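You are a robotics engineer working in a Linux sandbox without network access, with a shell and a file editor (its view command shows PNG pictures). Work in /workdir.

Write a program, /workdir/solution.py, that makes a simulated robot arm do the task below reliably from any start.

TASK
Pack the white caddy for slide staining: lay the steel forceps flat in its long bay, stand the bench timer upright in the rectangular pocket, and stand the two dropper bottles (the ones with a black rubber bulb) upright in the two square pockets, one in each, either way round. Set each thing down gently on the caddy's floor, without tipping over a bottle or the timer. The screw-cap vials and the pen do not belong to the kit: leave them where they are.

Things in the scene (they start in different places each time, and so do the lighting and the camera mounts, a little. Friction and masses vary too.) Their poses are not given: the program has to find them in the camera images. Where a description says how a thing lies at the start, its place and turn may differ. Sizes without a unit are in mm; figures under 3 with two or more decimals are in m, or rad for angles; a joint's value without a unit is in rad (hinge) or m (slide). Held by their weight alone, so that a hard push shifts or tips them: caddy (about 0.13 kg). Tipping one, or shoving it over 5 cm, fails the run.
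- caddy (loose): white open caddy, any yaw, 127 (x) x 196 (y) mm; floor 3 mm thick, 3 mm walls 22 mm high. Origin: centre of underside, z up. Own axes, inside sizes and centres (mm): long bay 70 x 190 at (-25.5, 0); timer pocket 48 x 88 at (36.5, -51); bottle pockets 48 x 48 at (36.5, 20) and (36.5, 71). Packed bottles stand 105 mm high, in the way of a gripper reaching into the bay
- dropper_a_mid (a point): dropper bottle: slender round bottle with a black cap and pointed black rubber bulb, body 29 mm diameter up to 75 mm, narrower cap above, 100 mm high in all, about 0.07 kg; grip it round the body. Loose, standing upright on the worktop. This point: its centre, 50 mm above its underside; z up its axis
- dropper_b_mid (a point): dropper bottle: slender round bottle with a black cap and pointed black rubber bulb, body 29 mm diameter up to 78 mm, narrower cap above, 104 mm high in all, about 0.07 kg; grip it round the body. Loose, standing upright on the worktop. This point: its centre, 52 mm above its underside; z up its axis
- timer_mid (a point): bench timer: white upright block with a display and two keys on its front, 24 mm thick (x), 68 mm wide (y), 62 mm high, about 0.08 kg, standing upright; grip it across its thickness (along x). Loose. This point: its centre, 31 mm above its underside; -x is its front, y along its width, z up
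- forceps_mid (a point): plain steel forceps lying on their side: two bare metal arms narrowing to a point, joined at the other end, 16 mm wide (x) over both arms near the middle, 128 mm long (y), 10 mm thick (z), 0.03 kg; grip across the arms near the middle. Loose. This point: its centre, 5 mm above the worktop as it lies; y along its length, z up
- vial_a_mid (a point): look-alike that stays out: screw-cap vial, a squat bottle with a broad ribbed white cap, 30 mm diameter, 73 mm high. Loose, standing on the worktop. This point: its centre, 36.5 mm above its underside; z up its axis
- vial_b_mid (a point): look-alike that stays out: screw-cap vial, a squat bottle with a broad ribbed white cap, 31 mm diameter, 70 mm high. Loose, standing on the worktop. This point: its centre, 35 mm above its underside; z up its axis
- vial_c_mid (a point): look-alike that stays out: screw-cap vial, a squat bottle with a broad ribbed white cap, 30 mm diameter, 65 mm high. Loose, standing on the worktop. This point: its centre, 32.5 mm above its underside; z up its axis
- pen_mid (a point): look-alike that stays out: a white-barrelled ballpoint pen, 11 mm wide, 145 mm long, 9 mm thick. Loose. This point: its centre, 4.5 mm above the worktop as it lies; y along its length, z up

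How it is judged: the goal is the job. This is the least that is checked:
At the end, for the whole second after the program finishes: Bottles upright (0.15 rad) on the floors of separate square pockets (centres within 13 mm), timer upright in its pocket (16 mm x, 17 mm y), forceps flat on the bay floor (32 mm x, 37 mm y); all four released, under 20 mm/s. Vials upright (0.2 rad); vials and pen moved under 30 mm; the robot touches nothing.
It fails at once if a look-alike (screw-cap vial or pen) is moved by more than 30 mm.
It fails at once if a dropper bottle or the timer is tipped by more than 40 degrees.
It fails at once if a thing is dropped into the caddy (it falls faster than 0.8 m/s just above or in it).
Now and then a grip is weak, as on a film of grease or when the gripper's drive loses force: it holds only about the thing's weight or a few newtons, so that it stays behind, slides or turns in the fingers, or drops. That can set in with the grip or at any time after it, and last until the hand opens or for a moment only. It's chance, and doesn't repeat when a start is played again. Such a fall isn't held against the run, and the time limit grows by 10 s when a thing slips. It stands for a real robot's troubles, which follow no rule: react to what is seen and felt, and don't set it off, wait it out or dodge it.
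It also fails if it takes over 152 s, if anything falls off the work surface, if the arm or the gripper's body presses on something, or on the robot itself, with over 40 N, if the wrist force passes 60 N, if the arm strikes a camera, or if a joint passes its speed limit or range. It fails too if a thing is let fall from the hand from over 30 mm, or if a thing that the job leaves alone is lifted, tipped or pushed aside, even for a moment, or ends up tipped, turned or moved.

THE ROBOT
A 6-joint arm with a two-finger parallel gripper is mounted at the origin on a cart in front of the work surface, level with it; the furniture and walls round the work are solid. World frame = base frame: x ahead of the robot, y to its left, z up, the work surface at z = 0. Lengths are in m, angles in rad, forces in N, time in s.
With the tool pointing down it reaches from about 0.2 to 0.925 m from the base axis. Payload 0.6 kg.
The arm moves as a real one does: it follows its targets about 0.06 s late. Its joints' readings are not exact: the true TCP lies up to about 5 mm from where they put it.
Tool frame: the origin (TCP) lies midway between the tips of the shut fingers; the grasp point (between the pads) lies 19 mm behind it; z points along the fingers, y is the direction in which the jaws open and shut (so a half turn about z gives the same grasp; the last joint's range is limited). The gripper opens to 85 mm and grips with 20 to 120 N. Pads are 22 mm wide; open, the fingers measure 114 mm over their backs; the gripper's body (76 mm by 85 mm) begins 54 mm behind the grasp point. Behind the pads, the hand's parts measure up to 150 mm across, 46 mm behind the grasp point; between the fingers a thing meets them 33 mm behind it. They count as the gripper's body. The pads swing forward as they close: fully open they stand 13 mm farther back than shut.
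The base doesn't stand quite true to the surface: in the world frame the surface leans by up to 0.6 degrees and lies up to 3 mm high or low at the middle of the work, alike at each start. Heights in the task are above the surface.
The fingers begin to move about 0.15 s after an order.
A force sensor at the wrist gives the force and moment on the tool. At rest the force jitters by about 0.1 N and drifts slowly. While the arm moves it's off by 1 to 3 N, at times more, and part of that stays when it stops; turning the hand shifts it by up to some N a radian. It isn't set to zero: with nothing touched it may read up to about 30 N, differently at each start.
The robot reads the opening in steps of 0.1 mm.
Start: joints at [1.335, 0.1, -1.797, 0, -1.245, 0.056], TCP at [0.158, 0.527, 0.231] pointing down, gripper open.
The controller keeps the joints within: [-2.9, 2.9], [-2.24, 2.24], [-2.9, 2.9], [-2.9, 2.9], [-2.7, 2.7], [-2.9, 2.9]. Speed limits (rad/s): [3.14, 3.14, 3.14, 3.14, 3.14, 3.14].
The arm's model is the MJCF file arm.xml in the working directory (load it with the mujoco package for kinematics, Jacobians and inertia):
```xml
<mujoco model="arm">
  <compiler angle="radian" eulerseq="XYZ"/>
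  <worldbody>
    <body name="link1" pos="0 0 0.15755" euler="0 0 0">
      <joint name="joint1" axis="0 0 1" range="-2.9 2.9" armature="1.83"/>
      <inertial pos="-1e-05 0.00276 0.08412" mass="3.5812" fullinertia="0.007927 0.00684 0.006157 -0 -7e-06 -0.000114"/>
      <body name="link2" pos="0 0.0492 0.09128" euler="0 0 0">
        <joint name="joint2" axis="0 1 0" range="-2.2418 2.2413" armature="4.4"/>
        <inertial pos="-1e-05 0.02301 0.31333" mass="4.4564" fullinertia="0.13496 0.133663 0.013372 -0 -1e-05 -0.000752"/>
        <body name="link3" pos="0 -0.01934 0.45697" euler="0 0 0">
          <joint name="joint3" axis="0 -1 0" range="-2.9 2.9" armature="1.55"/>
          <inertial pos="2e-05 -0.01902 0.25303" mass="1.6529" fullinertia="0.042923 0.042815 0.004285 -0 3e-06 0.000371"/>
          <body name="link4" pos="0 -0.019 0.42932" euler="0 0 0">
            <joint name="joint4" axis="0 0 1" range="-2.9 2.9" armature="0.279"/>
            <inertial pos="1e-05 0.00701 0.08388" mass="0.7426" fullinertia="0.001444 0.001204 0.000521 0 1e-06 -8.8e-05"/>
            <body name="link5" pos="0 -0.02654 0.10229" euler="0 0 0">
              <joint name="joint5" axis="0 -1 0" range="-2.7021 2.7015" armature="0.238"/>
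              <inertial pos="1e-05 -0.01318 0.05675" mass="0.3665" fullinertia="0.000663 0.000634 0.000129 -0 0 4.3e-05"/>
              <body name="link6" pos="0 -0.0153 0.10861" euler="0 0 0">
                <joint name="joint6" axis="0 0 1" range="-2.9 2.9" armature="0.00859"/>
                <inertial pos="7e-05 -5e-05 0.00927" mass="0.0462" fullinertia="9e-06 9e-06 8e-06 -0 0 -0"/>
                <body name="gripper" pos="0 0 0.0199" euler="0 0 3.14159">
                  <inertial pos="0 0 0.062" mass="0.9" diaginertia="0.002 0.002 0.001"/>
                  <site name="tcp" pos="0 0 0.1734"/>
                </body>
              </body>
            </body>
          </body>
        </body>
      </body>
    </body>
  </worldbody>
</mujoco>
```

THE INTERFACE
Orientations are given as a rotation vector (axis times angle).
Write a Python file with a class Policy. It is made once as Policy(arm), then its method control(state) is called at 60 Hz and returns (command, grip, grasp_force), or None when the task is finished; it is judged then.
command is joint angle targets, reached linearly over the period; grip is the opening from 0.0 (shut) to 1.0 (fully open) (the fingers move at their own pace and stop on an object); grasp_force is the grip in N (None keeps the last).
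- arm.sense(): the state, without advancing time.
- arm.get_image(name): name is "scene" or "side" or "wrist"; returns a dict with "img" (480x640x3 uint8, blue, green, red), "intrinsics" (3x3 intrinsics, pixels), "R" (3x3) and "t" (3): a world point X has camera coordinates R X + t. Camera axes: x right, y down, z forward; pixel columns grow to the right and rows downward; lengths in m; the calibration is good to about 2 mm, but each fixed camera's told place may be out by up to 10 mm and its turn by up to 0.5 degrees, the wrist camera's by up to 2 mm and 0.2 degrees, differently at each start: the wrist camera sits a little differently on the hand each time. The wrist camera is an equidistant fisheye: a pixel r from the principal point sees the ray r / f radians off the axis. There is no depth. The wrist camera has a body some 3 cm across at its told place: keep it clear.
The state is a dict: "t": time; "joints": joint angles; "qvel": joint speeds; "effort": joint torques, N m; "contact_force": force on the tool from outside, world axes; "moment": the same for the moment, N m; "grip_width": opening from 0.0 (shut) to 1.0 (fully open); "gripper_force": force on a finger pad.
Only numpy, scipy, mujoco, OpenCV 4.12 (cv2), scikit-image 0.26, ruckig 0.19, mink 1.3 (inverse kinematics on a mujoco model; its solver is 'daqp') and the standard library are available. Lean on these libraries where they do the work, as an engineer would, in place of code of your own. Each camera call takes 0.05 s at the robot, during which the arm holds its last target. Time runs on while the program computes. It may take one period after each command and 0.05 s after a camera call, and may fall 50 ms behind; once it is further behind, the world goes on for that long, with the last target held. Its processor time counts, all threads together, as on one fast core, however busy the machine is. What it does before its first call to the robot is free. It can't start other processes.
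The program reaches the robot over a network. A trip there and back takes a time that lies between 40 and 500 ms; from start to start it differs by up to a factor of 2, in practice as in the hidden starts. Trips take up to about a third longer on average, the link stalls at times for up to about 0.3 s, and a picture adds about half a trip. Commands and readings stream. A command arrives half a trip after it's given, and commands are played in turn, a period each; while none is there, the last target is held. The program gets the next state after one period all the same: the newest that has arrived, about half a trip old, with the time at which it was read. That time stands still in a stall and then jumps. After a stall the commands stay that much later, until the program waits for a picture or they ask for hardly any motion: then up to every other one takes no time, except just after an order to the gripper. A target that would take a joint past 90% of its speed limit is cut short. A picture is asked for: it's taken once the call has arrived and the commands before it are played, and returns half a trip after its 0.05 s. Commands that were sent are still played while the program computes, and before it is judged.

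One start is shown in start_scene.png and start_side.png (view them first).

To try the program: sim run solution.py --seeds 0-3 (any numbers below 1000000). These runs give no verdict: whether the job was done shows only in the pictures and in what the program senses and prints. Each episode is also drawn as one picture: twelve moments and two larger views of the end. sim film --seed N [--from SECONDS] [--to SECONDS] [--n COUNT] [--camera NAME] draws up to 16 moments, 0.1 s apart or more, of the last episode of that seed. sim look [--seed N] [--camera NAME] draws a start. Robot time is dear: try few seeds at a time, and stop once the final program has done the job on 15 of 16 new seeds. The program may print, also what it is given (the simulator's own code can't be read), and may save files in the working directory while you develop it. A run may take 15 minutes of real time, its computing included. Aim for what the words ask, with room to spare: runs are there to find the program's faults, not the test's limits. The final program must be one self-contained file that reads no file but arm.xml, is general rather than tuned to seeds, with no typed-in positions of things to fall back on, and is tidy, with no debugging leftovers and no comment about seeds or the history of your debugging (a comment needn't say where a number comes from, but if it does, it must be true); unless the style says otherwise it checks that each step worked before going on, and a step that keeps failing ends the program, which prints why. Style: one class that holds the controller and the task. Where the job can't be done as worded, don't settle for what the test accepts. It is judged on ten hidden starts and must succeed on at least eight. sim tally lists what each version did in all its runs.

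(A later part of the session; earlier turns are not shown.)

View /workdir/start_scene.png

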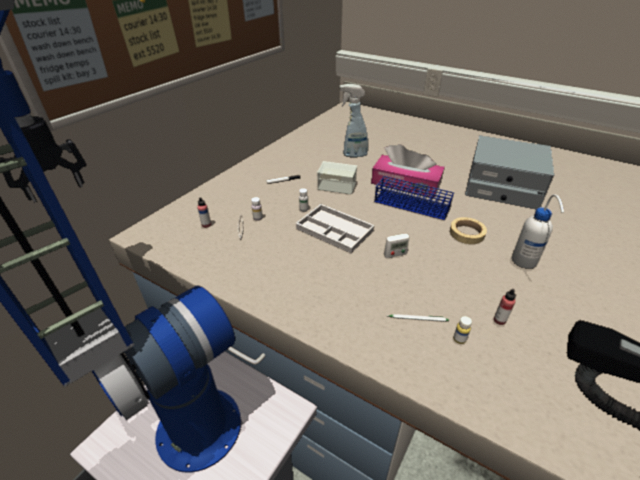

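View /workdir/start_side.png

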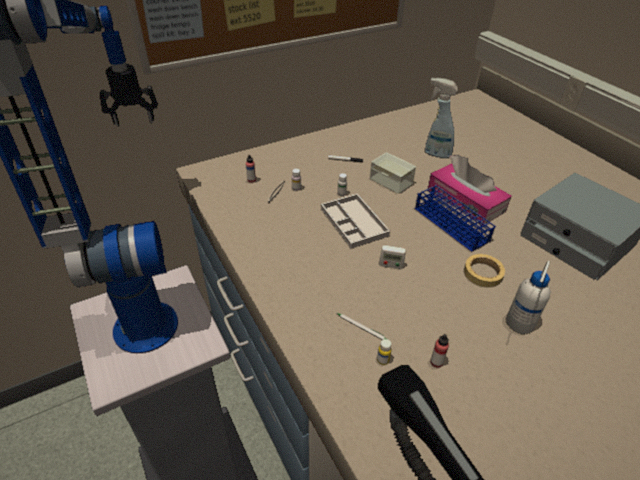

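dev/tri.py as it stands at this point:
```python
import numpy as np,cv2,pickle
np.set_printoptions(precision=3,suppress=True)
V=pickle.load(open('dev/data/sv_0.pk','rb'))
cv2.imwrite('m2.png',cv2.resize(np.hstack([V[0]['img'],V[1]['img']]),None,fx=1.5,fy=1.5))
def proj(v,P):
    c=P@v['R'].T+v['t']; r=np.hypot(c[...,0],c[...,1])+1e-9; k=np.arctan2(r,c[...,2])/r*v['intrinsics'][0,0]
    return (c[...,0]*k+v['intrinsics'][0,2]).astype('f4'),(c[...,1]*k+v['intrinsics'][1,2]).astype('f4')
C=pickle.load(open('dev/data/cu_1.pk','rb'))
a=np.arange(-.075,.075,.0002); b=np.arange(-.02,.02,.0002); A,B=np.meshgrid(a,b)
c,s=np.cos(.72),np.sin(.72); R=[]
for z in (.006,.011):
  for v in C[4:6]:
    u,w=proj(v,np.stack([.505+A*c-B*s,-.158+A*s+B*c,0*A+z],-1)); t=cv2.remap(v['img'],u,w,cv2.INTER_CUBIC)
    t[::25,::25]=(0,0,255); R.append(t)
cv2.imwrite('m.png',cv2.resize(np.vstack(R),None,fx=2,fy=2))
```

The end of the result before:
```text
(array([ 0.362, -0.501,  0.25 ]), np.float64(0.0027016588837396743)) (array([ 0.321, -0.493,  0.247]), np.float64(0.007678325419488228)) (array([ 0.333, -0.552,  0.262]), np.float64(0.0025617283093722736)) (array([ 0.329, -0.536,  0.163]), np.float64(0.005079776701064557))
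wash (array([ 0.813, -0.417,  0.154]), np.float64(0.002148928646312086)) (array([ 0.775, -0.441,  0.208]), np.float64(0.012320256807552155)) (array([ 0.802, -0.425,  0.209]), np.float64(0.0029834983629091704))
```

```bash
cd /workdir; cat > dev/lamp.py <<'E'
import numpy as np,cv2,pickle
from scipy import ndimage
np.set_printoptions(precision=3,suppress=True)
R=[]
for n in range(5):
    V=pickle.load(open(f'dev/data/sv_{n}.pk','rb'))[:2]
    G=np.stack(np.meshgrid(np.arange(.26,.9,.01),np.arange(-.62,.62,.01),np.arange(.13,.4,.01),indexing='ij'),-1)
    ok=np.ones(G.shape[:3],bool)
    for v in V:
        c=(G@v['R'].T+v['t'])@v['intrinsics'].T; uv=np.round(c[...,:2]/c[...,2:]).astype(int)
        ins=(uv[...,0]>=0)&(uv[...,0]<640)&(uv[...,1]>=0)&(uv[...,1]<480)
        dark=cv2.morphologyEx((cv2.blur(v['img'],(3,3)).max(2)<35).astype('u1'),cv2.MORPH_OPEN,np.ones((9,9)))
        ok&=ins&(dark[uv[...,1].clip(0,479),uv[...,0].clip(0,639)]>0)
    l,k=ndimage.label(ok)
    for i in range(1,k+1): P=G[l==i]; print(n,len(P),P.min(0),P.max(0))
    R.append(np.hstack([ok.any(2),ok.any(1)]))
cv2.imwrite('m.png',cv2.resize(np.vstack(R).astype('u1')*255,None,fx=3,fy=3))
E
python dev/lamp.py
```

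```text
0 311 [ 0.29 -0.58  0.16] [ 0.39 -0.5   0.3 ]
1 2 [ 0.29 -0.56  0.28] [ 0.29 -0.55  0.28]
1 420 [ 0.29 -0.61  0.13] [ 0.4  -0.49  0.31]
1 1 [ 0.36 -0.53  0.25] [ 0.36 -0.53  0.25]
2 12 [ 0.31 -0.59  0.2 ] [ 0.34 -0.57  0.24]
2 3 [ 0.35 -0.6   0.19] [ 0.35 -0.58  0.19]
2 1 [ 0.35 -0.56  0.18] [ 0.35 -0.56  0.18]
2 1 [ 0.37 -0.56  0.15] [ 0.37 -0.56  0.15]
3 282 [ 0.28 -0.57  0.17] [ 0.38 -0.49  0.31]
4 347 [ 0.28 -0.58  0.15] [ 0.38 -0.49  0.32]
4 2 [ 0.39 -0.51  0.2 ] [ 0.39 -0.5   0.2 ]
```

```bash
cd /workdir; cat > dev/vision.py <<'E'
import cv2
import mink
import mujoco
import numpy as np
import ruckig
from scipy import ndimage
from scipy.spatial import cKDTree
from scipy.spatial.transform import Rotation

MM = 1e-3
DT = 1 / 60

# The part of the worktop that is searched: x range, y range.
AREA = ((0.29, 0.78), (-0.56, 0.56))
# What the open hand hides of the wrist picture, in pixels.
HAND_OUTLINE = np.array([(0, 480), (80, 360), (160, 350), (205, 295), (258, 295), (262, 385), (300, 410),
                         (460, 410), (460, 292), (510, 292), (560, 340), (640, 345), (640, 480)])
# Layers of a view.
LIGHT, RED_LIGHT, REDNESS, RIDGE = range(4)


# ---------------------------------------------------------------- geometry

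def frame(x, y, z, yaw=0.0, pitch=0.0, roll=0.0):
    T = np.eye(4)
    T[:3, :3] = Rotation.from_euler("ZYX", [yaw, pitch, roll]).as_matrix()
    T[:3, 3] = x, y, z
    return T


def transform(T, points):
    return points @ T[:3, :3].T + T[:3, 3]


def heading(T):
    return np.arctan2(T[1, 0], T[0, 0])


def wrap(angle, period=2 * np.pi):
    return (angle + period / 2) % period - period / 2


def lattice(*axes):
    return np.stack(np.meshgrid(*axes, indexing="ij"), -1)


# ---------------------------------------------------------------- pictures

def project(view, points):
    """Pixel column and row of world points."""
    c = points.astype(np.float32) @ view["R"].T + view["t"]
    x, y, z = c[..., 0], c[..., 1], c[..., 2]
    if view["fisheye"]:
        r = np.sqrt(x * x + y * y) + 1e-9
        k = np.arctan2(r, z) / r
    else:
        k = 1 / z
    K = view["K"]
    return K[0, 0] * k * x + K[0, 2], K[1, 1] * k * y + K[1, 2]


def sample(view, image, points):
    """Values of an image at a 2-D array of world points; 0 outside the picture."""
    return cv2.remap(image, *project(view, points), cv2.INTER_LINEAR)


def make_view(picture, fisheye=True, hidden=HAND_OUTLINE):
    """Turns a picture into layers of log brightness relative to the worktop's own colour."""
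    view = {"R": np.float32(picture["R"]), "t": np.float32(picture["t"]), "fisheye": fisheye,
            "K": np.float32(picture["intrinsics"]), "eye": -picture["R"].T @ picture["t"]}
    clear = np.ones(picture["img"].shape[:2], np.float32)
    if fisheye:
        cv2.fillPoly(clear, [hidden], 0)
    log = np.log(picture["img"].astype(np.float32) + 8)
    worktop = lattice(np.linspace(*AREA[0], 50), np.linspace(*AREA[1], 110), [0.0])[:, :, 0]
    seen = sample(view, clear, worktop) > 0.99
    if seen.any():
        log -= np.median(sample(view, log, worktop)[seen], axis=0)
    blue, green, red = cv2.split(cv2.GaussianBlur(log, (0, 0), 0.6))
    ridge = cv2.morphologyEx((2 * blue + green) / 3, cv2.MORPH_TOPHAT, np.ones((5, 5), np.uint8))
    view["layers"] = cv2.merge([blue, red, red - green, 3 * np.clip(ridge - 0.03, 0, 0.25)])
    view["clear"] = clear
    return view


def plan_view(views, height, cell):
    """Map of the layers in a level plane: the median over the views, which sheds the arm's shadow
    and blurs whatever is not at that height. Returns the cells' places and the map."""
    cells = lattice(np.arange(*AREA[0], cell), np.arange(*AREA[1], cell), [height])[:, :, 0]
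    stack, count = [], 0
    for view in views:
        u, v = project(view, cells)
        seen = cv2.remap(view["clear"], u, v, cv2.INTER_LINEAR) > 0.99
        layers = cv2.remap(view["layers"], u, v, cv2.INTER_LINEAR)
        layers[~seen] = 9
        stack.append(layers)
        count = count + seen
    stack = np.sort(np.stack(stack, -1), axis=-1)
    middle = [np.take_along_axis(stack, i[..., None, None], -1)[..., 0] for i in ((count - 1) // 2, count // 2)]
    return cells[..., :2], np.where(count[..., None] > 0, (middle[0] + middle[1]) / 2, 0)


# ---------------------------------------------------------------- outline models
# A model lists probes in the thing's own frame (origin at the centre of its underside). A probe is
# (point, outward direction, layer, sign): the layer should step down (sign 1) or up (-1) outwards.

def probes(points, outward, layer, sign=1):
    points = np.asarray(points, float) * MM
    n = len(points)
    return np.c_[points, np.broadcast_to(outward, (n, 3)), np.full(n, layer), np.full(n, sign)]


def edge(a, b, outward, count, layer=LIGHT, sign=1):
    return probes(np.linspace(a, b, count), outward, layer, sign)


def rectangle(half_x, half_y, z, corner, counts):
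    x, y = half_x - corner, half_y - corner
    return np.vstack([e for s in (-1, 1) for e in (
        edge((s * half_x, -y, z), (s * half_x, y, z), (s, 0, 0), counts[0]),
        edge((-x, s * half_y, z), (x, s * half_y, z), (0, s, 0), counts[1]))])


def arc(radius, z, angles, layer, sign=1):
    outward = np.c_[np.cos(angles), np.sin(angles), 0 * angles]
    return probes(outward * radius + (0, 0, z), outward, layer, sign)


def caddy_model(eye):
    """The rim's outer edge, and the dividers' faces that are turned to the eye."""
    parts = [rectangle(63.5, 98, 25, 4, (20, 14))]
    if abs(eye[0] - 11 * MM) > 0.03:
        s = np.sign(eye[0] - 11 * MM)
        parts.append(edge((11 + 1.5 * s, -88, 25), (11 + 1.5 * s, 88, 25), (s, 0, 0), 14))
    for y in (-5.5, 45.5):
        if abs(eye[1] - y * MM) > 0.03:
            s = np.sign(eye[1] - y * MM)
            parts.append(edge((18, y + 1.5 * s, 25), (55, y + 1.5 * s, 25), (0, s, 0), 6))
    return np.vstack(parts)


def timer_model(eye):
    return rectangle(10, 33, 60, 6, (14, 6))


def vial_model(eye):
    return arc(11, 69, np.linspace(0, 2 * np.pi, 20, endpoint=False), LIGHT)


def dropper_model(eye):
    """The black cap on the coloured shoulder, the shoulder's flanks and the rim of the foot."""
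    facing = np.arctan2(eye[1], eye[0])
    half = np.linspace(-1.4, 1.4, 12)
    flanks = np.r_[np.linspace(-1.9, -1.2, 5), np.linspace(1.2, 1.9, 5)]
    parts = [arc(10, 77, facing + half, REDNESS, -1), arc(10, 77, facing + half, RED_LIGHT, -1),
             arc(10, 90, facing + np.pi + half, RED_LIGHT, -1), arc(14.3, 67, facing + flanks, REDNESS)]
    if np.hypot(eye[0], eye[1]) > 0.05:
        parts.append(arc(14.3, 1, facing + half[2:-2], RED_LIGHT, -1))
    return np.vstack(parts)


def forceps_arm(y):
    """Distance of an arm's middle from the centre line, both in mm."""
    return np.interp(np.abs(y), (0, 30, 45, 64), (7.3, 5.5, 3.8, 1.1))


def forceps_model(eye):
    """The arms' top edges: thin bright lines."""
    y = np.linspace(-63, 63, 30)
    z = np.interp(np.abs(y), (30, 64), (10, 8))
    return np.vstack([probes(np.c_[s * forceps_arm(y), y, z], (s, 0, 0), RIDGE) for s in (-1, 1)])


MODELS = {"caddy": caddy_model, "timer": timer_model, "vial": vial_model, "dropper": dropper_model,
          "forceps": forceps_model}


def fit(model, views, start, shift, turn, pivot=0.0):
    """Cross-entropy search for the pose at which a model's probes best match the views. shift and
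    turn give the search's spread along and about the thing's own axes, turning about a point at the
    height pivot. Returns the pose and a score, up to 1."""
    rng = np.random.default_rng(0)
    targets = []
    for view in views:
        P = model(transform(np.linalg.inv(start), view["eye"]))
        seen = sample(view, view["clear"], transform(start, P[None, :, :3]))[0] > 0.99
        if seen.mean() > 0.4:
            targets.append((np.linalg.norm(view["eye"] - start[:3, 3]), view, P[seen]))
    targets = sorted(targets, key=lambda target: target[0])[:4]
    if not targets:
        return start, 0.0
    centre = np.array([0, 0, pivot])

    def poses(params):
        R = Rotation.from_rotvec(params[:, 3:]).as_matrix()
        return start[:3, :3] @ R, transform(start, params[:, :3] + centre - R @ centre)

    def scores(params, images, gap):
        R, p = poses(params)
        total = []
        for (distance, view, P), image in zip(targets, images):
            step = P[:, 3:6] * gap * distance / view["K"][0, 0]
            on_ridge = P[:, 6:7] == RIDGE
            ends = np.r_[P[:, :3] - step * ~on_ridge, P[:, :3] + step * np.where(on_ridge, 3, 1)]
            values = sample(view, image, ends @ R.transpose(0, 2, 1) + p[:, None])
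            values = values[:, np.arange(len(ends)), np.tile(P[:, 6].astype(int), 2)]
            total.append(np.tanh(P[:, 7] * (values[:, :len(P)] - values[:, len(P):]) / 0.35))
        return np.hstack(total).mean(1)

    mean, spread = np.zeros(6), np.r_[shift, turn].astype(float)
    cov = np.diag(spread ** 2)
    for blur, gap, rounds in ((2.0, 3.0, 3), (1.0, 2.0, 3), (0.0, 1.3, 3)):
        images = [cv2.GaussianBlur(v["layers"], (0, 0), blur) if blur else v["layers"] for _, v, _ in targets]
        for _ in range(rounds):
            params = rng.multivariate_normal(mean, cov, 220)
            best = params[np.argsort(scores(params, images, gap))[-20:]]
            mean = best.mean(0)
            cov = 1.2 * np.cov(best.T) + 0.1 * cov
    R, p = poses(mean[None])
    T = np.eye(4)
    T[:3, :3], T[:3, 3] = R[0], p[0]
    return T, float(scores(mean[None], images, gap)[0])


def fit_level(kind, views, start, spread=3 * MM):
    """Fits a thing that rests on a level surface."""
    turn = {"caddy": 0.02, "timer": 0.06, "forceps": 0.03}.get(kind, 0.0)
    along = 1.5 * spread if kind == "forceps" else spread
    return fit(MODELS[kind], views, start, (spread, along, 3 * MM), (0, 0, turn))


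# ---------------------------------------------------------------- finding things

def disc(radius, cell):
    size = 2 * int(round(radius / cell)) + 1
    return cv2.getStructuringElement(cv2.MORPH_ELLIPSE, (size, size))


def blobs(mask, places):
    """(x, y, yaw, width, length) of each blob's bounding rectangle; the length lies along its y."""
    labels, count = ndimage.label(mask)
    for i in range(1, count + 1):
        (x, y), (a, b), angle = cv2.minAreaRect(np.float32(places[labels == i] / MM))
        yield x * MM, y * MM, np.radians(angle) + (np.pi / 2 if a > b else 0), min(a, b) * MM, max(a, b) * MM


def peaks(response, count, apart):
    """Indices of the highest points of a map that lie some cells apart."""
    response = response.copy()
    for _ in range(count):
        i, j = np.unravel_index(response.argmax(), response.shape)
        yield i, j
        cv2.circle(response, (int(j), int(i)), apart, float(response.min()), -1)


def ranked(kind, views, starts):
    return sorted((fit_level(kind, views, start) for start in starts), key=lambda found: -found[1])


def find_caddy(views):
    cell = 2 * MM
    places, layers = plan_view(views, 25 * MM, cell)
    white = cv2.morphologyEx(np.uint8(layers[..., LIGHT] > 0.17), cv2.MORPH_CLOSE, disc(8 * MM, cell))
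    white = cv2.morphologyEx(white, cv2.MORPH_OPEN, disc(14 * MM, cell))
    return ranked("caddy", views, [frame(x, y, 0, yaw + flip) for x, y, yaw, width, length in blobs(white, places)
                                   if width > 0.09 and length > 0.15 for flip in (0, np.pi)])


def find_white_tops(views, caddy):
    """Standing timers and vials outside the caddy."""
    cell = 2 * MM
    places, layers = plan_view(views, 65 * MM, cell)
    white = cv2.morphologyEx(np.uint8(layers[..., LIGHT] > 0.15), cv2.MORPH_OPEN, disc(4 * MM, cell))
    timers, vials = [], []
    for x, y, yaw, width, length in blobs(white, places):
        if not over_caddy(caddy, np.array([x, y]), 10 * MM) and 8 * MM < width < 40 * MM and length < 90 * MM:
            (timers if length > 40 * MM else vials).append(frame(x, y, 0, yaw))
    return ranked("timer", views, timers), ranked("vial", views, vials)


def find_droppers(views):
    cell = 2 * MM
    places, layers = plan_view(views, 78 * MM, cell)
    dark = cv2.GaussianBlur(np.clip(-layers[..., RED_LIGHT] - 0.5, 0, 1), (0, 0), 2)
    red = cv2.GaussianBlur(np.clip(layers[..., REDNESS], 0, 1), (0, 0), 5)
    return ranked("dropper", views, [frame(*places[i], 0) for i in peaks(dark * red, 4, 18)])


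def find_forceps(views, height, allowed):
    """Correlates a map of thin bright lines with the two arms, at all turns, where allowed(places)."""
    cell = 1.5 * MM
    places, layers = plan_view(views, height + 9 * MM, cell)
    lines = cv2.GaussianBlur(layers[..., RIDGE], (0, 0), 0.7)
    y = np.linspace(-62, 62, 80)
    yaws = np.arange(0, np.pi, np.pi / 60)
    responses = []
    for yaw in yaws:
        arms = []
        for side in (-1, 1):
            kernel = np.zeros((91, 91), np.float32)
            for offset, weight in ((forceps_arm(y), 1), (forceps_arm(y) + 7, -0.7), (0 * y, -0.3)):
                points = transform(frame(0, 0, 0, yaw), np.c_[side * offset, y, 0 * y] * MM)
                np.add.at(kernel, tuple(np.round(points[:, :2].T / cell).astype(int) + 45), weight)
            arms.append(cv2.filter2D(lines, -1, kernel))
        responses.append(np.minimum(*arms))
    best = np.argmax(responses, 0)
    response = np.max(responses, 0) * allowed(places)
    return ranked("forceps", views, [frame(*places[i], height, yaws[best[i]]) for i in peaks(response, 4, 20)])


def find_overhang(views):
    """Points above the things that look black to both fixed cameras: the head of the desk lamp."""
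    cells = lattice(np.arange(0.26, 0.8, 0.01), np.arange(-0.64, 0.64, 0.01), np.arange(0.14, 0.36, 0.01))
    solid = np.ones(cells.shape[:3], bool)
    for view in views:
        black = np.uint8(view["layers"][..., RED_LIGHT] < -1.0)
        black = cv2.morphologyEx(black, cv2.MORPH_OPEN, np.ones((9, 9), np.uint8))
        solid &= sample(view, black, cells.reshape(len(cells), -1, 3)).reshape(solid.shape) > 0
    return cells[solid]


def over_caddy(caddy, places, margin=0.0):
    local = np.abs((places - caddy[:2, 3]) @ caddy[:2, :2])
    return (local[..., 0] < 63.5 * MM + margin) & (local[..., 1] < 98 * MM + margin)
E
cat > dev/t1.py <<'E'
import sys,pickle,time; sys.path.insert(0,'dev')
from vision import *
np.set_printoptions(precision=4,suppress=True)
def sh(n,L): print(' ',n,[(np.round(T[:3,3]*1e3,1).tolist(),round(float(heading(T)),2),round(s,2)) for T,s in L])
def draw(v,img,kind,T):
    P=MODELS[kind](transform(np.linalg.inv(T),v['eye'])); u,w=project(v,transform(T,P[:,:3]))
    for a,b in zip(u,w): cv2.circle(img,(int((a+.5)*3),int((b+.5)*3)),1,(0,255,0),-1)
if __name__=='__main__':
  for n in range(5):
    D=pickle.load(open(f'dev/data/sv_{n}.pk','rb')); t=time.process_time()
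    o=find_overhang([make_view(p,False) for p in D[:2]]); print(n,len(o),o.min(0),o.max(0))
    V=[make_view(p) for p in D[2:]]
    c=find_caddy(V); sh('caddy',c); ti,vi=find_white_tops(V,c[0][0]); sh('timer',ti); sh('vial',vi); d=find_droppers(V); sh('drop',d)
    t1=time.process_time()
    f=find_forceps(V,0,lambda p:~over_caddy(c[0][0],p,.01)); sh('forc',f); print(t1-t,time.process_time()-t1)
    if n==0:
        C=pickle.load(open('dev/data/cu_1.pk','rb')); W=[make_view(p) for p in C]; O=[]
        d=sorted(d[:2],key=lambda a:-a[0][1,3])
        for i,(k,T) in enumerate([('dropper',d[0][0]),('dropper',d[1][0]),('forceps',f[0][0]),('timer',ti[0][0])]):
            r=fit_level(k,W[2*i:2*i+2],T); sh(k,[r])
            for j in (2*i,2*i+1):
                im=cv2.resize(C[j]['img'],None,fx=3,fy=3,interpolation=cv2.INTER_CUBIC); draw(W[j],im,k,r[0]); u,w=project(W[j],r[0][:3,3]+[0,0,.04*(k!='forceps')])
                O.append(cv2.getRectSubPix(im,(480,640),(float(u*3),float(w*3))))
        cv2.imwrite('m.png',np.vstack([np.hstack(O[:4]),np.hstack(O[4:])]))
E
python dev/t1.py
```

View /workdir/m.png

```text
0 462 [ 0.28 -0.6   0.14] [ 0.73 -0.09  0.3 ]
  caddy [([502.1, 113.5, 0.1], 2.81, 0.51), ([502.3, 113.4, 2.0], -0.34, 0.34)]
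  timer [([510.2, -481.7, 0.9], 0.17, 0.75)]
  vial [([542.9, -363.4, 5.8], 1.57, 0.88), ([544.1, 294.0, -2.3], 0.79, 0.84), ([447.0, 414.2, -7.8], 1.57, 0.83)]
  drop [([628.1, 151.1, -1.4], 0.0, 0.82), ([689.7, -151.6, -1.7], 0.0, 0.81), ([790.1, -164.2, -19.6], 0.0, 0.27), ([766.3, -202.3, -3.4], 0.0, 0.07)]
  forc [([505.3, -158.4, -1.0], 2.31, 0.6), ([511.6, -152.6, -0.5], 2.31, 0.5), ([734.5, 434.7, -0.1], 1.11, 0.13), ([785.9, 424.5, -5.9], 1.47, 0.1)]
0.9922063280000002 1.627834827
  dropper [([628.1, 151.6, -0.9], 0.0, 0.85)]
  dropper [([690.2, -150.4, -1.8], 0.0, 0.83)]
  forceps [([507.4, -158.4, 0.9], 2.32, 0.7)]
  timer [([511.7, -481.1, 0.5], 0.19, 0.61)]
1 596 [ 0.28 -0.62  0.14] [ 0.4  -0.49  0.31]
  caddy [([454.4, -29.9, 3.0], -2.58, 0.59), ([454.2, -30.1, 3.0], 0.57, 0.44)]
  timer [([564.6, 136.5, -3.0], 1.38, 0.7)]
  vial [([642.2, -215.6, 2.2], 1.57, 0.85), ([574.1, -323.9, -2.8], 1.57, 0.84), ([429.5, -351.0, 3.7], 3.14, 0.78)]
  drop [([566.0, 427.0, -3.6], 0.0, 0.89), ([340.4, 290.9, -3.5], 0.0, 0.73), ([571.6, 380.8, -2.9], 0.0, 0.22), ([764.4, -195.9, -15.1], 0.0, 0.08)]
  forc [([488.3, -263.4, 2.3], 1.5, 0.49), ([733.8, 430.9, -4.4], 1.23, 0.13), ([785.8, 422.8, -7.1], 1.49, 0.12), ([312.4, -539.8, 0.3], 1.88, 0.05)]
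1.0376198739999998 1.9578767169999995
2 553 [ 0.27 -0.62  0.14] [ 0.73 -0.09  0.31]
  caddy [([580.6, -49.7, 1.3], -2.64, 0.61), ([580.2, -48.9, 3.0], 0.5, 0.41)]
  timer [([519.7, -212.9, -2.6], 2.03, 0.72)]
  vial [([668.3, 211.7, -10.2], 1.57, 0.88), ([678.6, -223.2, 1.2], 1.57, 0.88), ([459.8, -402.1, 2.3], 1.57, 0.83)]
  drop [([468.1, 440.3, -5.0], 0.0, 0.92), ([348.7, 363.2, -2.4], 0.0, 0.91), ([488.4, 400.1, -13.7], 0.0, 0.17), ([788.9, -162.0, -16.3], 0.0, 0.16)]
  forc [([493.4, 182.5, -4.3], 2.3, 0.45), ([451.1, -363.7, 1.5], 0.12, 0.2), ([314.2, 404.0, -25.2], 0.64, 0.16), ([783.7, 426.5, -10.8], 1.5, 0.1)]
0.8225273630000007 1.5743318980000005
3 1225 [ 0.28 -0.59  0.14] [ 0.79 -0.08  0.35]
  caddy [([640.9, 9.1, 0.5], -1.36, 0.57), ([640.3, 9.7, 1.3], 1.79, 0.44)]
  timer [([427.7, 504.0, -4.3], 2.68, 0.74)]
  vial [([567.4, -330.9, -4.2], 1.57, 0.87), ([435.2, -409.8, 5.7], 1.57, 0.87), ([605.6, 193.3, -3.3], 0.46, 0.75)]
  drop [([579.5, -163.9, 0.8], 0.0, 0.87), ([445.9, 431.7, -4.9], 0.0, 0.85), ([444.9, 467.4, -10.8], 0.0, 0.23), ([791.7, -171.2, -20.9], 0.0, 0.21)]
  forc [([499.4, -292.6, -0.6], 2.5, 0.43), ([434.4, 473.6, 9.5], 3.02, 0.18), ([428.9, 505.3, -7.5], 2.95, 0.15), ([434.0, 435.1, 5.9], 0.17, 0.09)]
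0.8106287269999992 1.6150197580000007
4 535 [ 0.28 -0.6   0.14] [ 0.75 -0.08  0.32]
  caddy [([610.6, 4.4, 2.6], -0.8, 0.58), ([610.5, 4.2, 3.0], 2.34, 0.44)]
  timer [([489.4, 402.2, -4.1], 2.52, 0.72)]
  vial [([425.2, 412.8, 0.7], 1.57, 0.83), ([463.1, -402.4, -0.8], 0.46, 0.82), ([626.6, 216.6, -1.6], 1.57, 0.81)]
  drop [([587.8, -237.6, 4.1], 0.0, 0.94), ([526.2, -438.9, 3.4], 0.0, 0.93), ([789.8, -165.6, -16.8], 0.0, 0.2), ([536.7, -393.4, 14.1], 0.0, 0.14)]
  forc [([527.1, -423.8, 11.1], 2.95, 0.19), ([445.9, -163.5, -6.3], 0.97, 0.19), ([512.1, -480.9, -2.3], 2.9, 0.14), ([786.2, 425.3, -9.0], 1.45, 0.1)]
0.8699679380000003 1.6535719699999998
```

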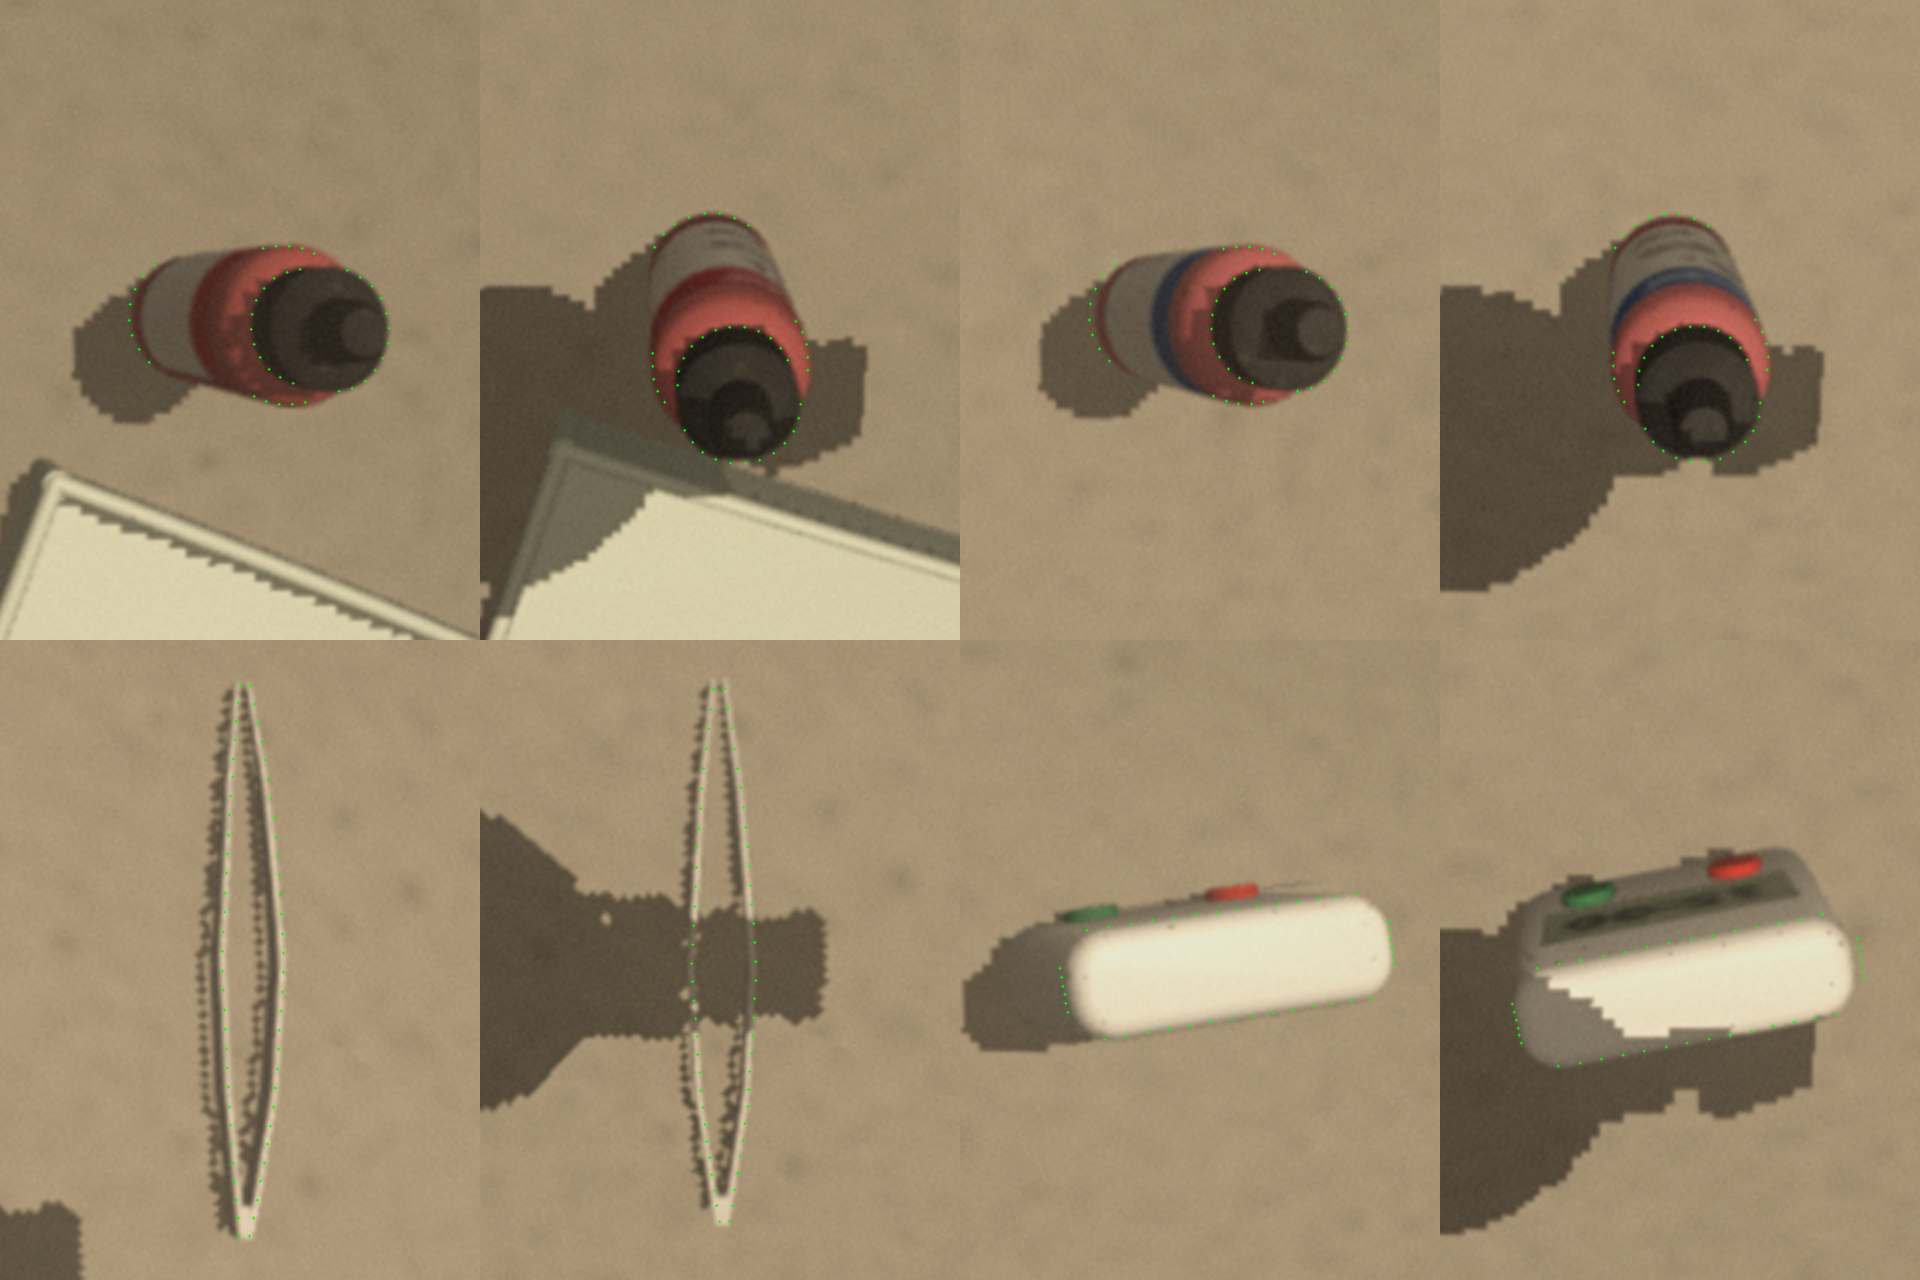

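```bash
cd /workdir; cat > dev/t2.py <<'E'
from t1 import *
D=pickle.load(open(f'dev/data/sv_4.pk','rb')); V=[make_view(p) for p in D[2:]]
O=[];O2=[]
for v,p in list(zip(V,D[2:]))[1:]:
    u,w=project(v,np.array([.446,-.163,.008])); c=(float(u),float(w))
    O.append(cv2.resize(cv2.getRectSubPix(p['img'],(120,120),c),None,fx=4,fy=4,interpolation=cv2.INTER_CUBIC))
    O2.append(cv2.cvtColor(cv2.resize(cv2.getRectSubPix(np.uint8(v['layers'][...,3]*300),(120,120),c),None,fx=4,fy=4),cv2.COLOR_GRAY2BGR))
D=pickle.load(open(f'dev/data/sv_3.pk','rb'))
b=np.hstack([np.uint8(np.clip(128+make_view(p,False)['layers'][...,k]*50,0,255)) for p,k in ((D[0],1),(D[1],1),(D[1],0))])
cv2.imwrite('m.png',np.vstack([np.hstack(O),np.hstack(O2),cv2.cvtColor(b,cv2.COLOR_GRAY2BGR)]))
E
python dev/t2.py
```

View /workdir/m.png

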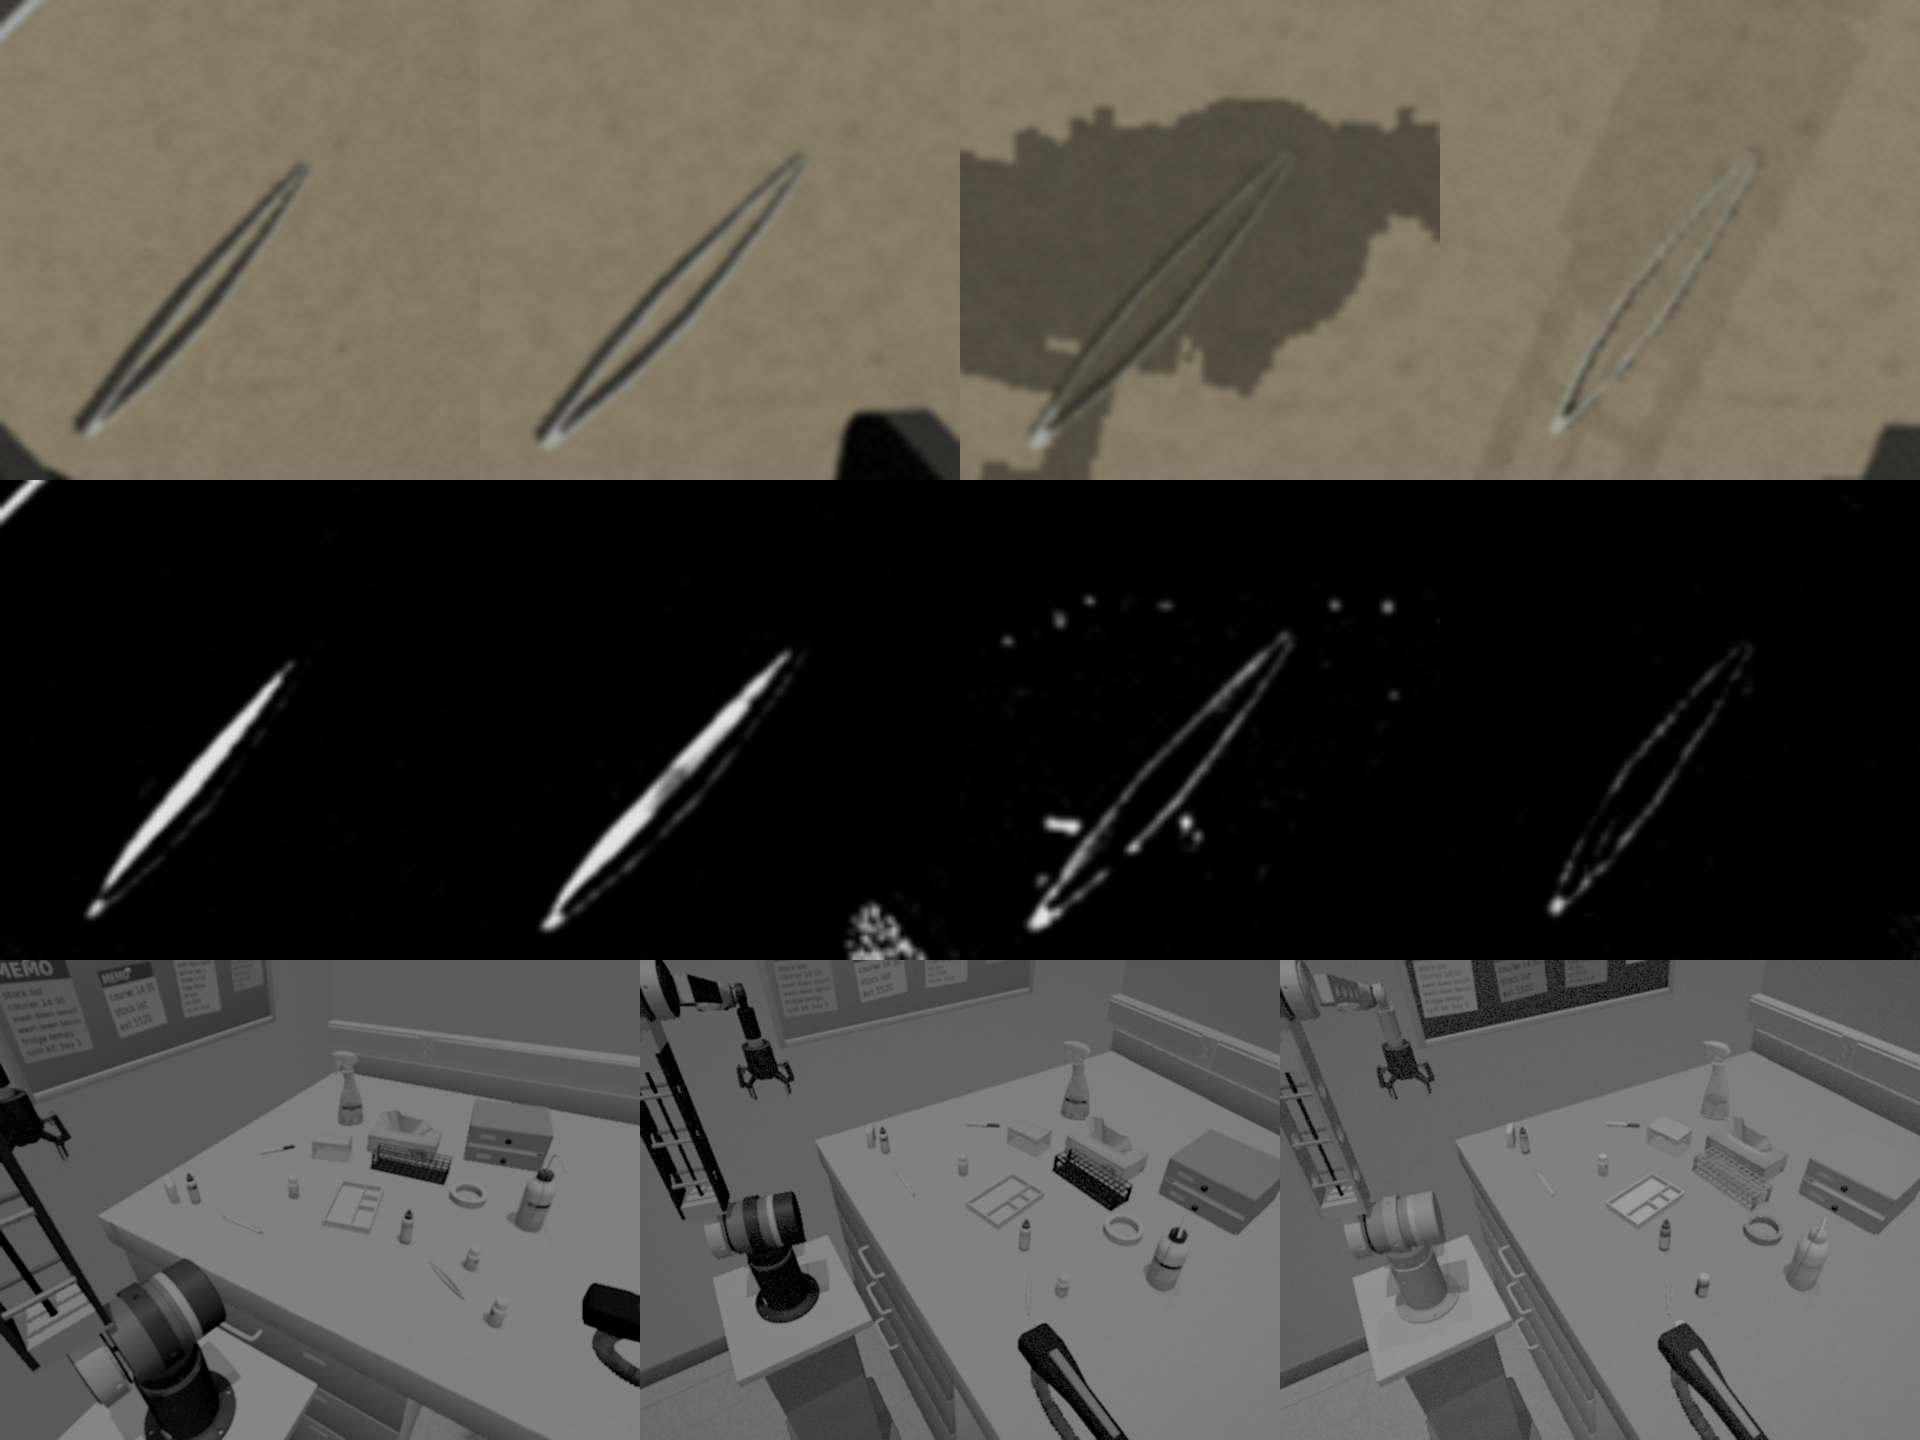

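```bash
cd /workdir; python - <<'E'
s=open('dev/vision.py').read()
def rep(a,b):
    global s
    assert s.count(a)==1,a
    s=s.replace(a,b)
def between(a,b,new):
    global s
    i=s.index(a); j=s.index(b,i); s=s[:i]+new+s[j:]
rep('REDNESS, RIDGE = ','REDNESS, DETAIL = ')
between('    ridge = cv2','    view["clear"]','''    detail = cv2.morphologyEx(blue + green, cv2.MORPH_GRADIENT, np.ones((3, 3), np.uint8))
    view["layers"] = cv2.merge([blue, red, red - green, np.clip(detail - 0.1, 0, 0.3)])
''')
between('# A model lists','def edge(','''# A model lists probes in the thing's own frame (origin at the centre of its underside), as seen from
# an eye. A probe is (point, outward direction, layer, gain, inset): from inset gaps inside the point
# to two gaps farther out, the layer should step down (gain above 0) or up (below 0).

def probes(points, outward, layer, gain=1, inset=1):
    points = np.asarray(points, float) * MM
    return np.c_[points, np.broadcast_to(outward, points.shape), np.tile((layer, gain, inset), (len(points), 1))]


''')
s=s.replace('layer=LIGHT, sign=1','layer=LIGHT, gain=1').replace('layer, sign=1','layer, gain=1').replace('layer, sign)','layer, gain)')
between('def forceps_model','MODELS =','''def forceps_model(eye):
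    """The arms' thin bright top edges and, seen from the side, the foot of their dark flanks."""
    y = np.linspace(-62, 62, 22)
    top = np.interp(np.abs(y), (30, 64), (10, 8))
    facing = np.sign(eye[0])
    parts = [edge((0, 60 * s, 8), (0, 63.5 * s, 8), (1, 0, 0), 2, DETAIL, 0) for s in ()]
    for side in (-1, 1):
        x = side * forceps_arm(y)
        parts += [probes(np.c_[x, y, top], (s, 0, 0), LIGHT, 2, 0) for s in (-1, 1)]
        if abs(eye[0]) > 0.25 * eye[2] and side == facing:
            parts.append(probes(np.c_[x + facing, y, 10 - top], (facing, 0, 0), LIGHT, -2))
    return np.vstack(parts)


''')
rep('''    parts = [edge((0, 60 * s, 8), (0, 63.5 * s, 8), (1, 0, 0), 2, DETAIL, 0) for s in ()]\n''','    parts = []\n')
between('            on_ridge =','            values = sample','''            ends = np.r_[P[:, :3] - step * P[:, 8:], P[:, :3] + step * (2 - P[:, 8:])]
''')
rep('rectangle(10, 33,','rectangle(10, 32,')
between('def find_forceps','def find_overhang','''def find_forceps(views, height, allowed):
    """Looks for a slim streak of fine detail with plain ground beside it, where allowed(places)."""
    cell = 2 * MM
    places, layers = plan_view(views, height + 7 * MM, cell)
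    detail = np.ascontiguousarray(layers[..., DETAIL])
    offsets = lattice(*2 * [np.arange(-40, 41) * cell / MM])
    yaws = np.arange(0, np.pi, np.pi / 45)
    responses = []
    for yaw in yaws:
        x, y = np.moveaxis(offsets @ frame(0, 0, 0, yaw)[:2, :2], -1, 0)
        beyond = np.hypot(np.maximum(abs(x) - forceps_arm(y), 0), np.maximum(abs(y) - 62, 0))
        kernel = np.float32((beyond < 2.5) - 0.8 * ((beyond > 7) & (beyond < 13)))
        responses.append(np.minimum(*(cv2.filter2D(detail, -1, kernel * (s * y > 0)) for s in (-1, 1))))
    best = np.argmax(responses, 0)
    response = np.max(responses, 0) * allowed(places)
    return ranked("forceps", views, [frame(*places[i], height, yaws[best[i]]) for i in peaks(response, 3, 20)])


''')
rep('np.uint8(view["layers"][..., RED_LIGHT] < -1.0)','np.uint8(cv2.blur(view["layers"], (3, 3))[..., [LIGHT, RED_LIGHT]].max(-1) < -0.8)')
open('dev/vision.py','w').write(s)
E
python dev/t1.py | grep -v -E "vial|drop"
```

```text
0 476 [ 0.28 -0.6   0.14] [ 0.4 -0.5  0.3]
  caddy [([502.1, 113.5, 0.1], 2.81, 0.51), ([502.3, 113.4, 2.0], -0.34, 0.34)]
  timer [([510.7, -480.8, 2.7], 0.18, 0.78)]
  forc [([506.8, -157.2, -0.4], 2.3, 0.51), ([405.5, 262.8, 7.3], 0.15, 0.26), ([400.4, 292.7, 3.6], 0.07, 0.2)]
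1.123571564 1.02251262
  forceps [([507.8, -158.1, 0.6], 2.32, 0.77)]
  timer [([512.0, -480.4, 2.5], 0.19, 0.71)]
1 631 [ 0.28 -0.62  0.14] [ 0.4  -0.49  0.31]
  caddy [([454.4, -29.9, 3.0], -2.58, 0.59), ([454.2, -30.1, 3.0], 0.57, 0.44)]
  timer [([565.3, 136.4, -3.1], 1.38, 0.77)]
  forc [([488.5, -262.9, 3.1], 1.5, 0.54), ([414.9, 222.5, -16.1], 2.85, 0.25), ([407.5, 194.2, -10.9], 2.88, 0.22)]
0.851312648 1.0739498259999998
2 566 [ 0.27 -0.62  0.14] [ 0.39 -0.5   0.31]
  caddy [([580.6, -49.7, 1.3], -2.64, 0.61), ([580.2, -48.9, 3.0], 0.5, 0.41)]
  timer [([520.4, -212.6, -2.4], 2.02, 0.76)]
  forc [([492.6, 181.7, -4.4], 2.3, 0.59), ([441.9, -284.8, 0.1], 0.36, 0.3), ([438.8, 446.4, -7.3], 0.28, 0.05)]
0.8627720879999998 0.9412978000000001
3 554 [ 0.28 -0.59  0.14] [ 0.79 -0.37  0.35]
  caddy [([640.9, 9.1, 0.5], -1.36, 0.57), ([640.3, 9.7, 1.3], 1.79, 0.44)]
  timer [([427.2, 504.5, -5.4], 2.67, 0.82)]
  forc [([499.3, -292.9, 3.1], 2.49, 0.33), ([430.3, 236.0, -13.5], -0.0, 0.21), ([409.1, 452.5, -2.1], 0.51, 0.08)]
0.7904602590000005 0.9967978740000003
4 542 [ 0.28 -0.6   0.14] [ 0.39 -0.49  0.32]
  caddy [([610.6, 4.4, 2.6], -0.8, 0.58), ([610.5, 4.2, 3.0], 2.34, 0.44)]
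  timer [([489.4, 401.6, -3.5], 2.52, 0.81)]
  forc [([424.1, -148.6, 4.7], 0.88, 0.61), ([417.2, 265.2, 2.8], 0.36, 0.3), ([399.0, 283.3, 2.4], 0.37, 0.23)]
0.8544758630000011 1.3578180279999987
```

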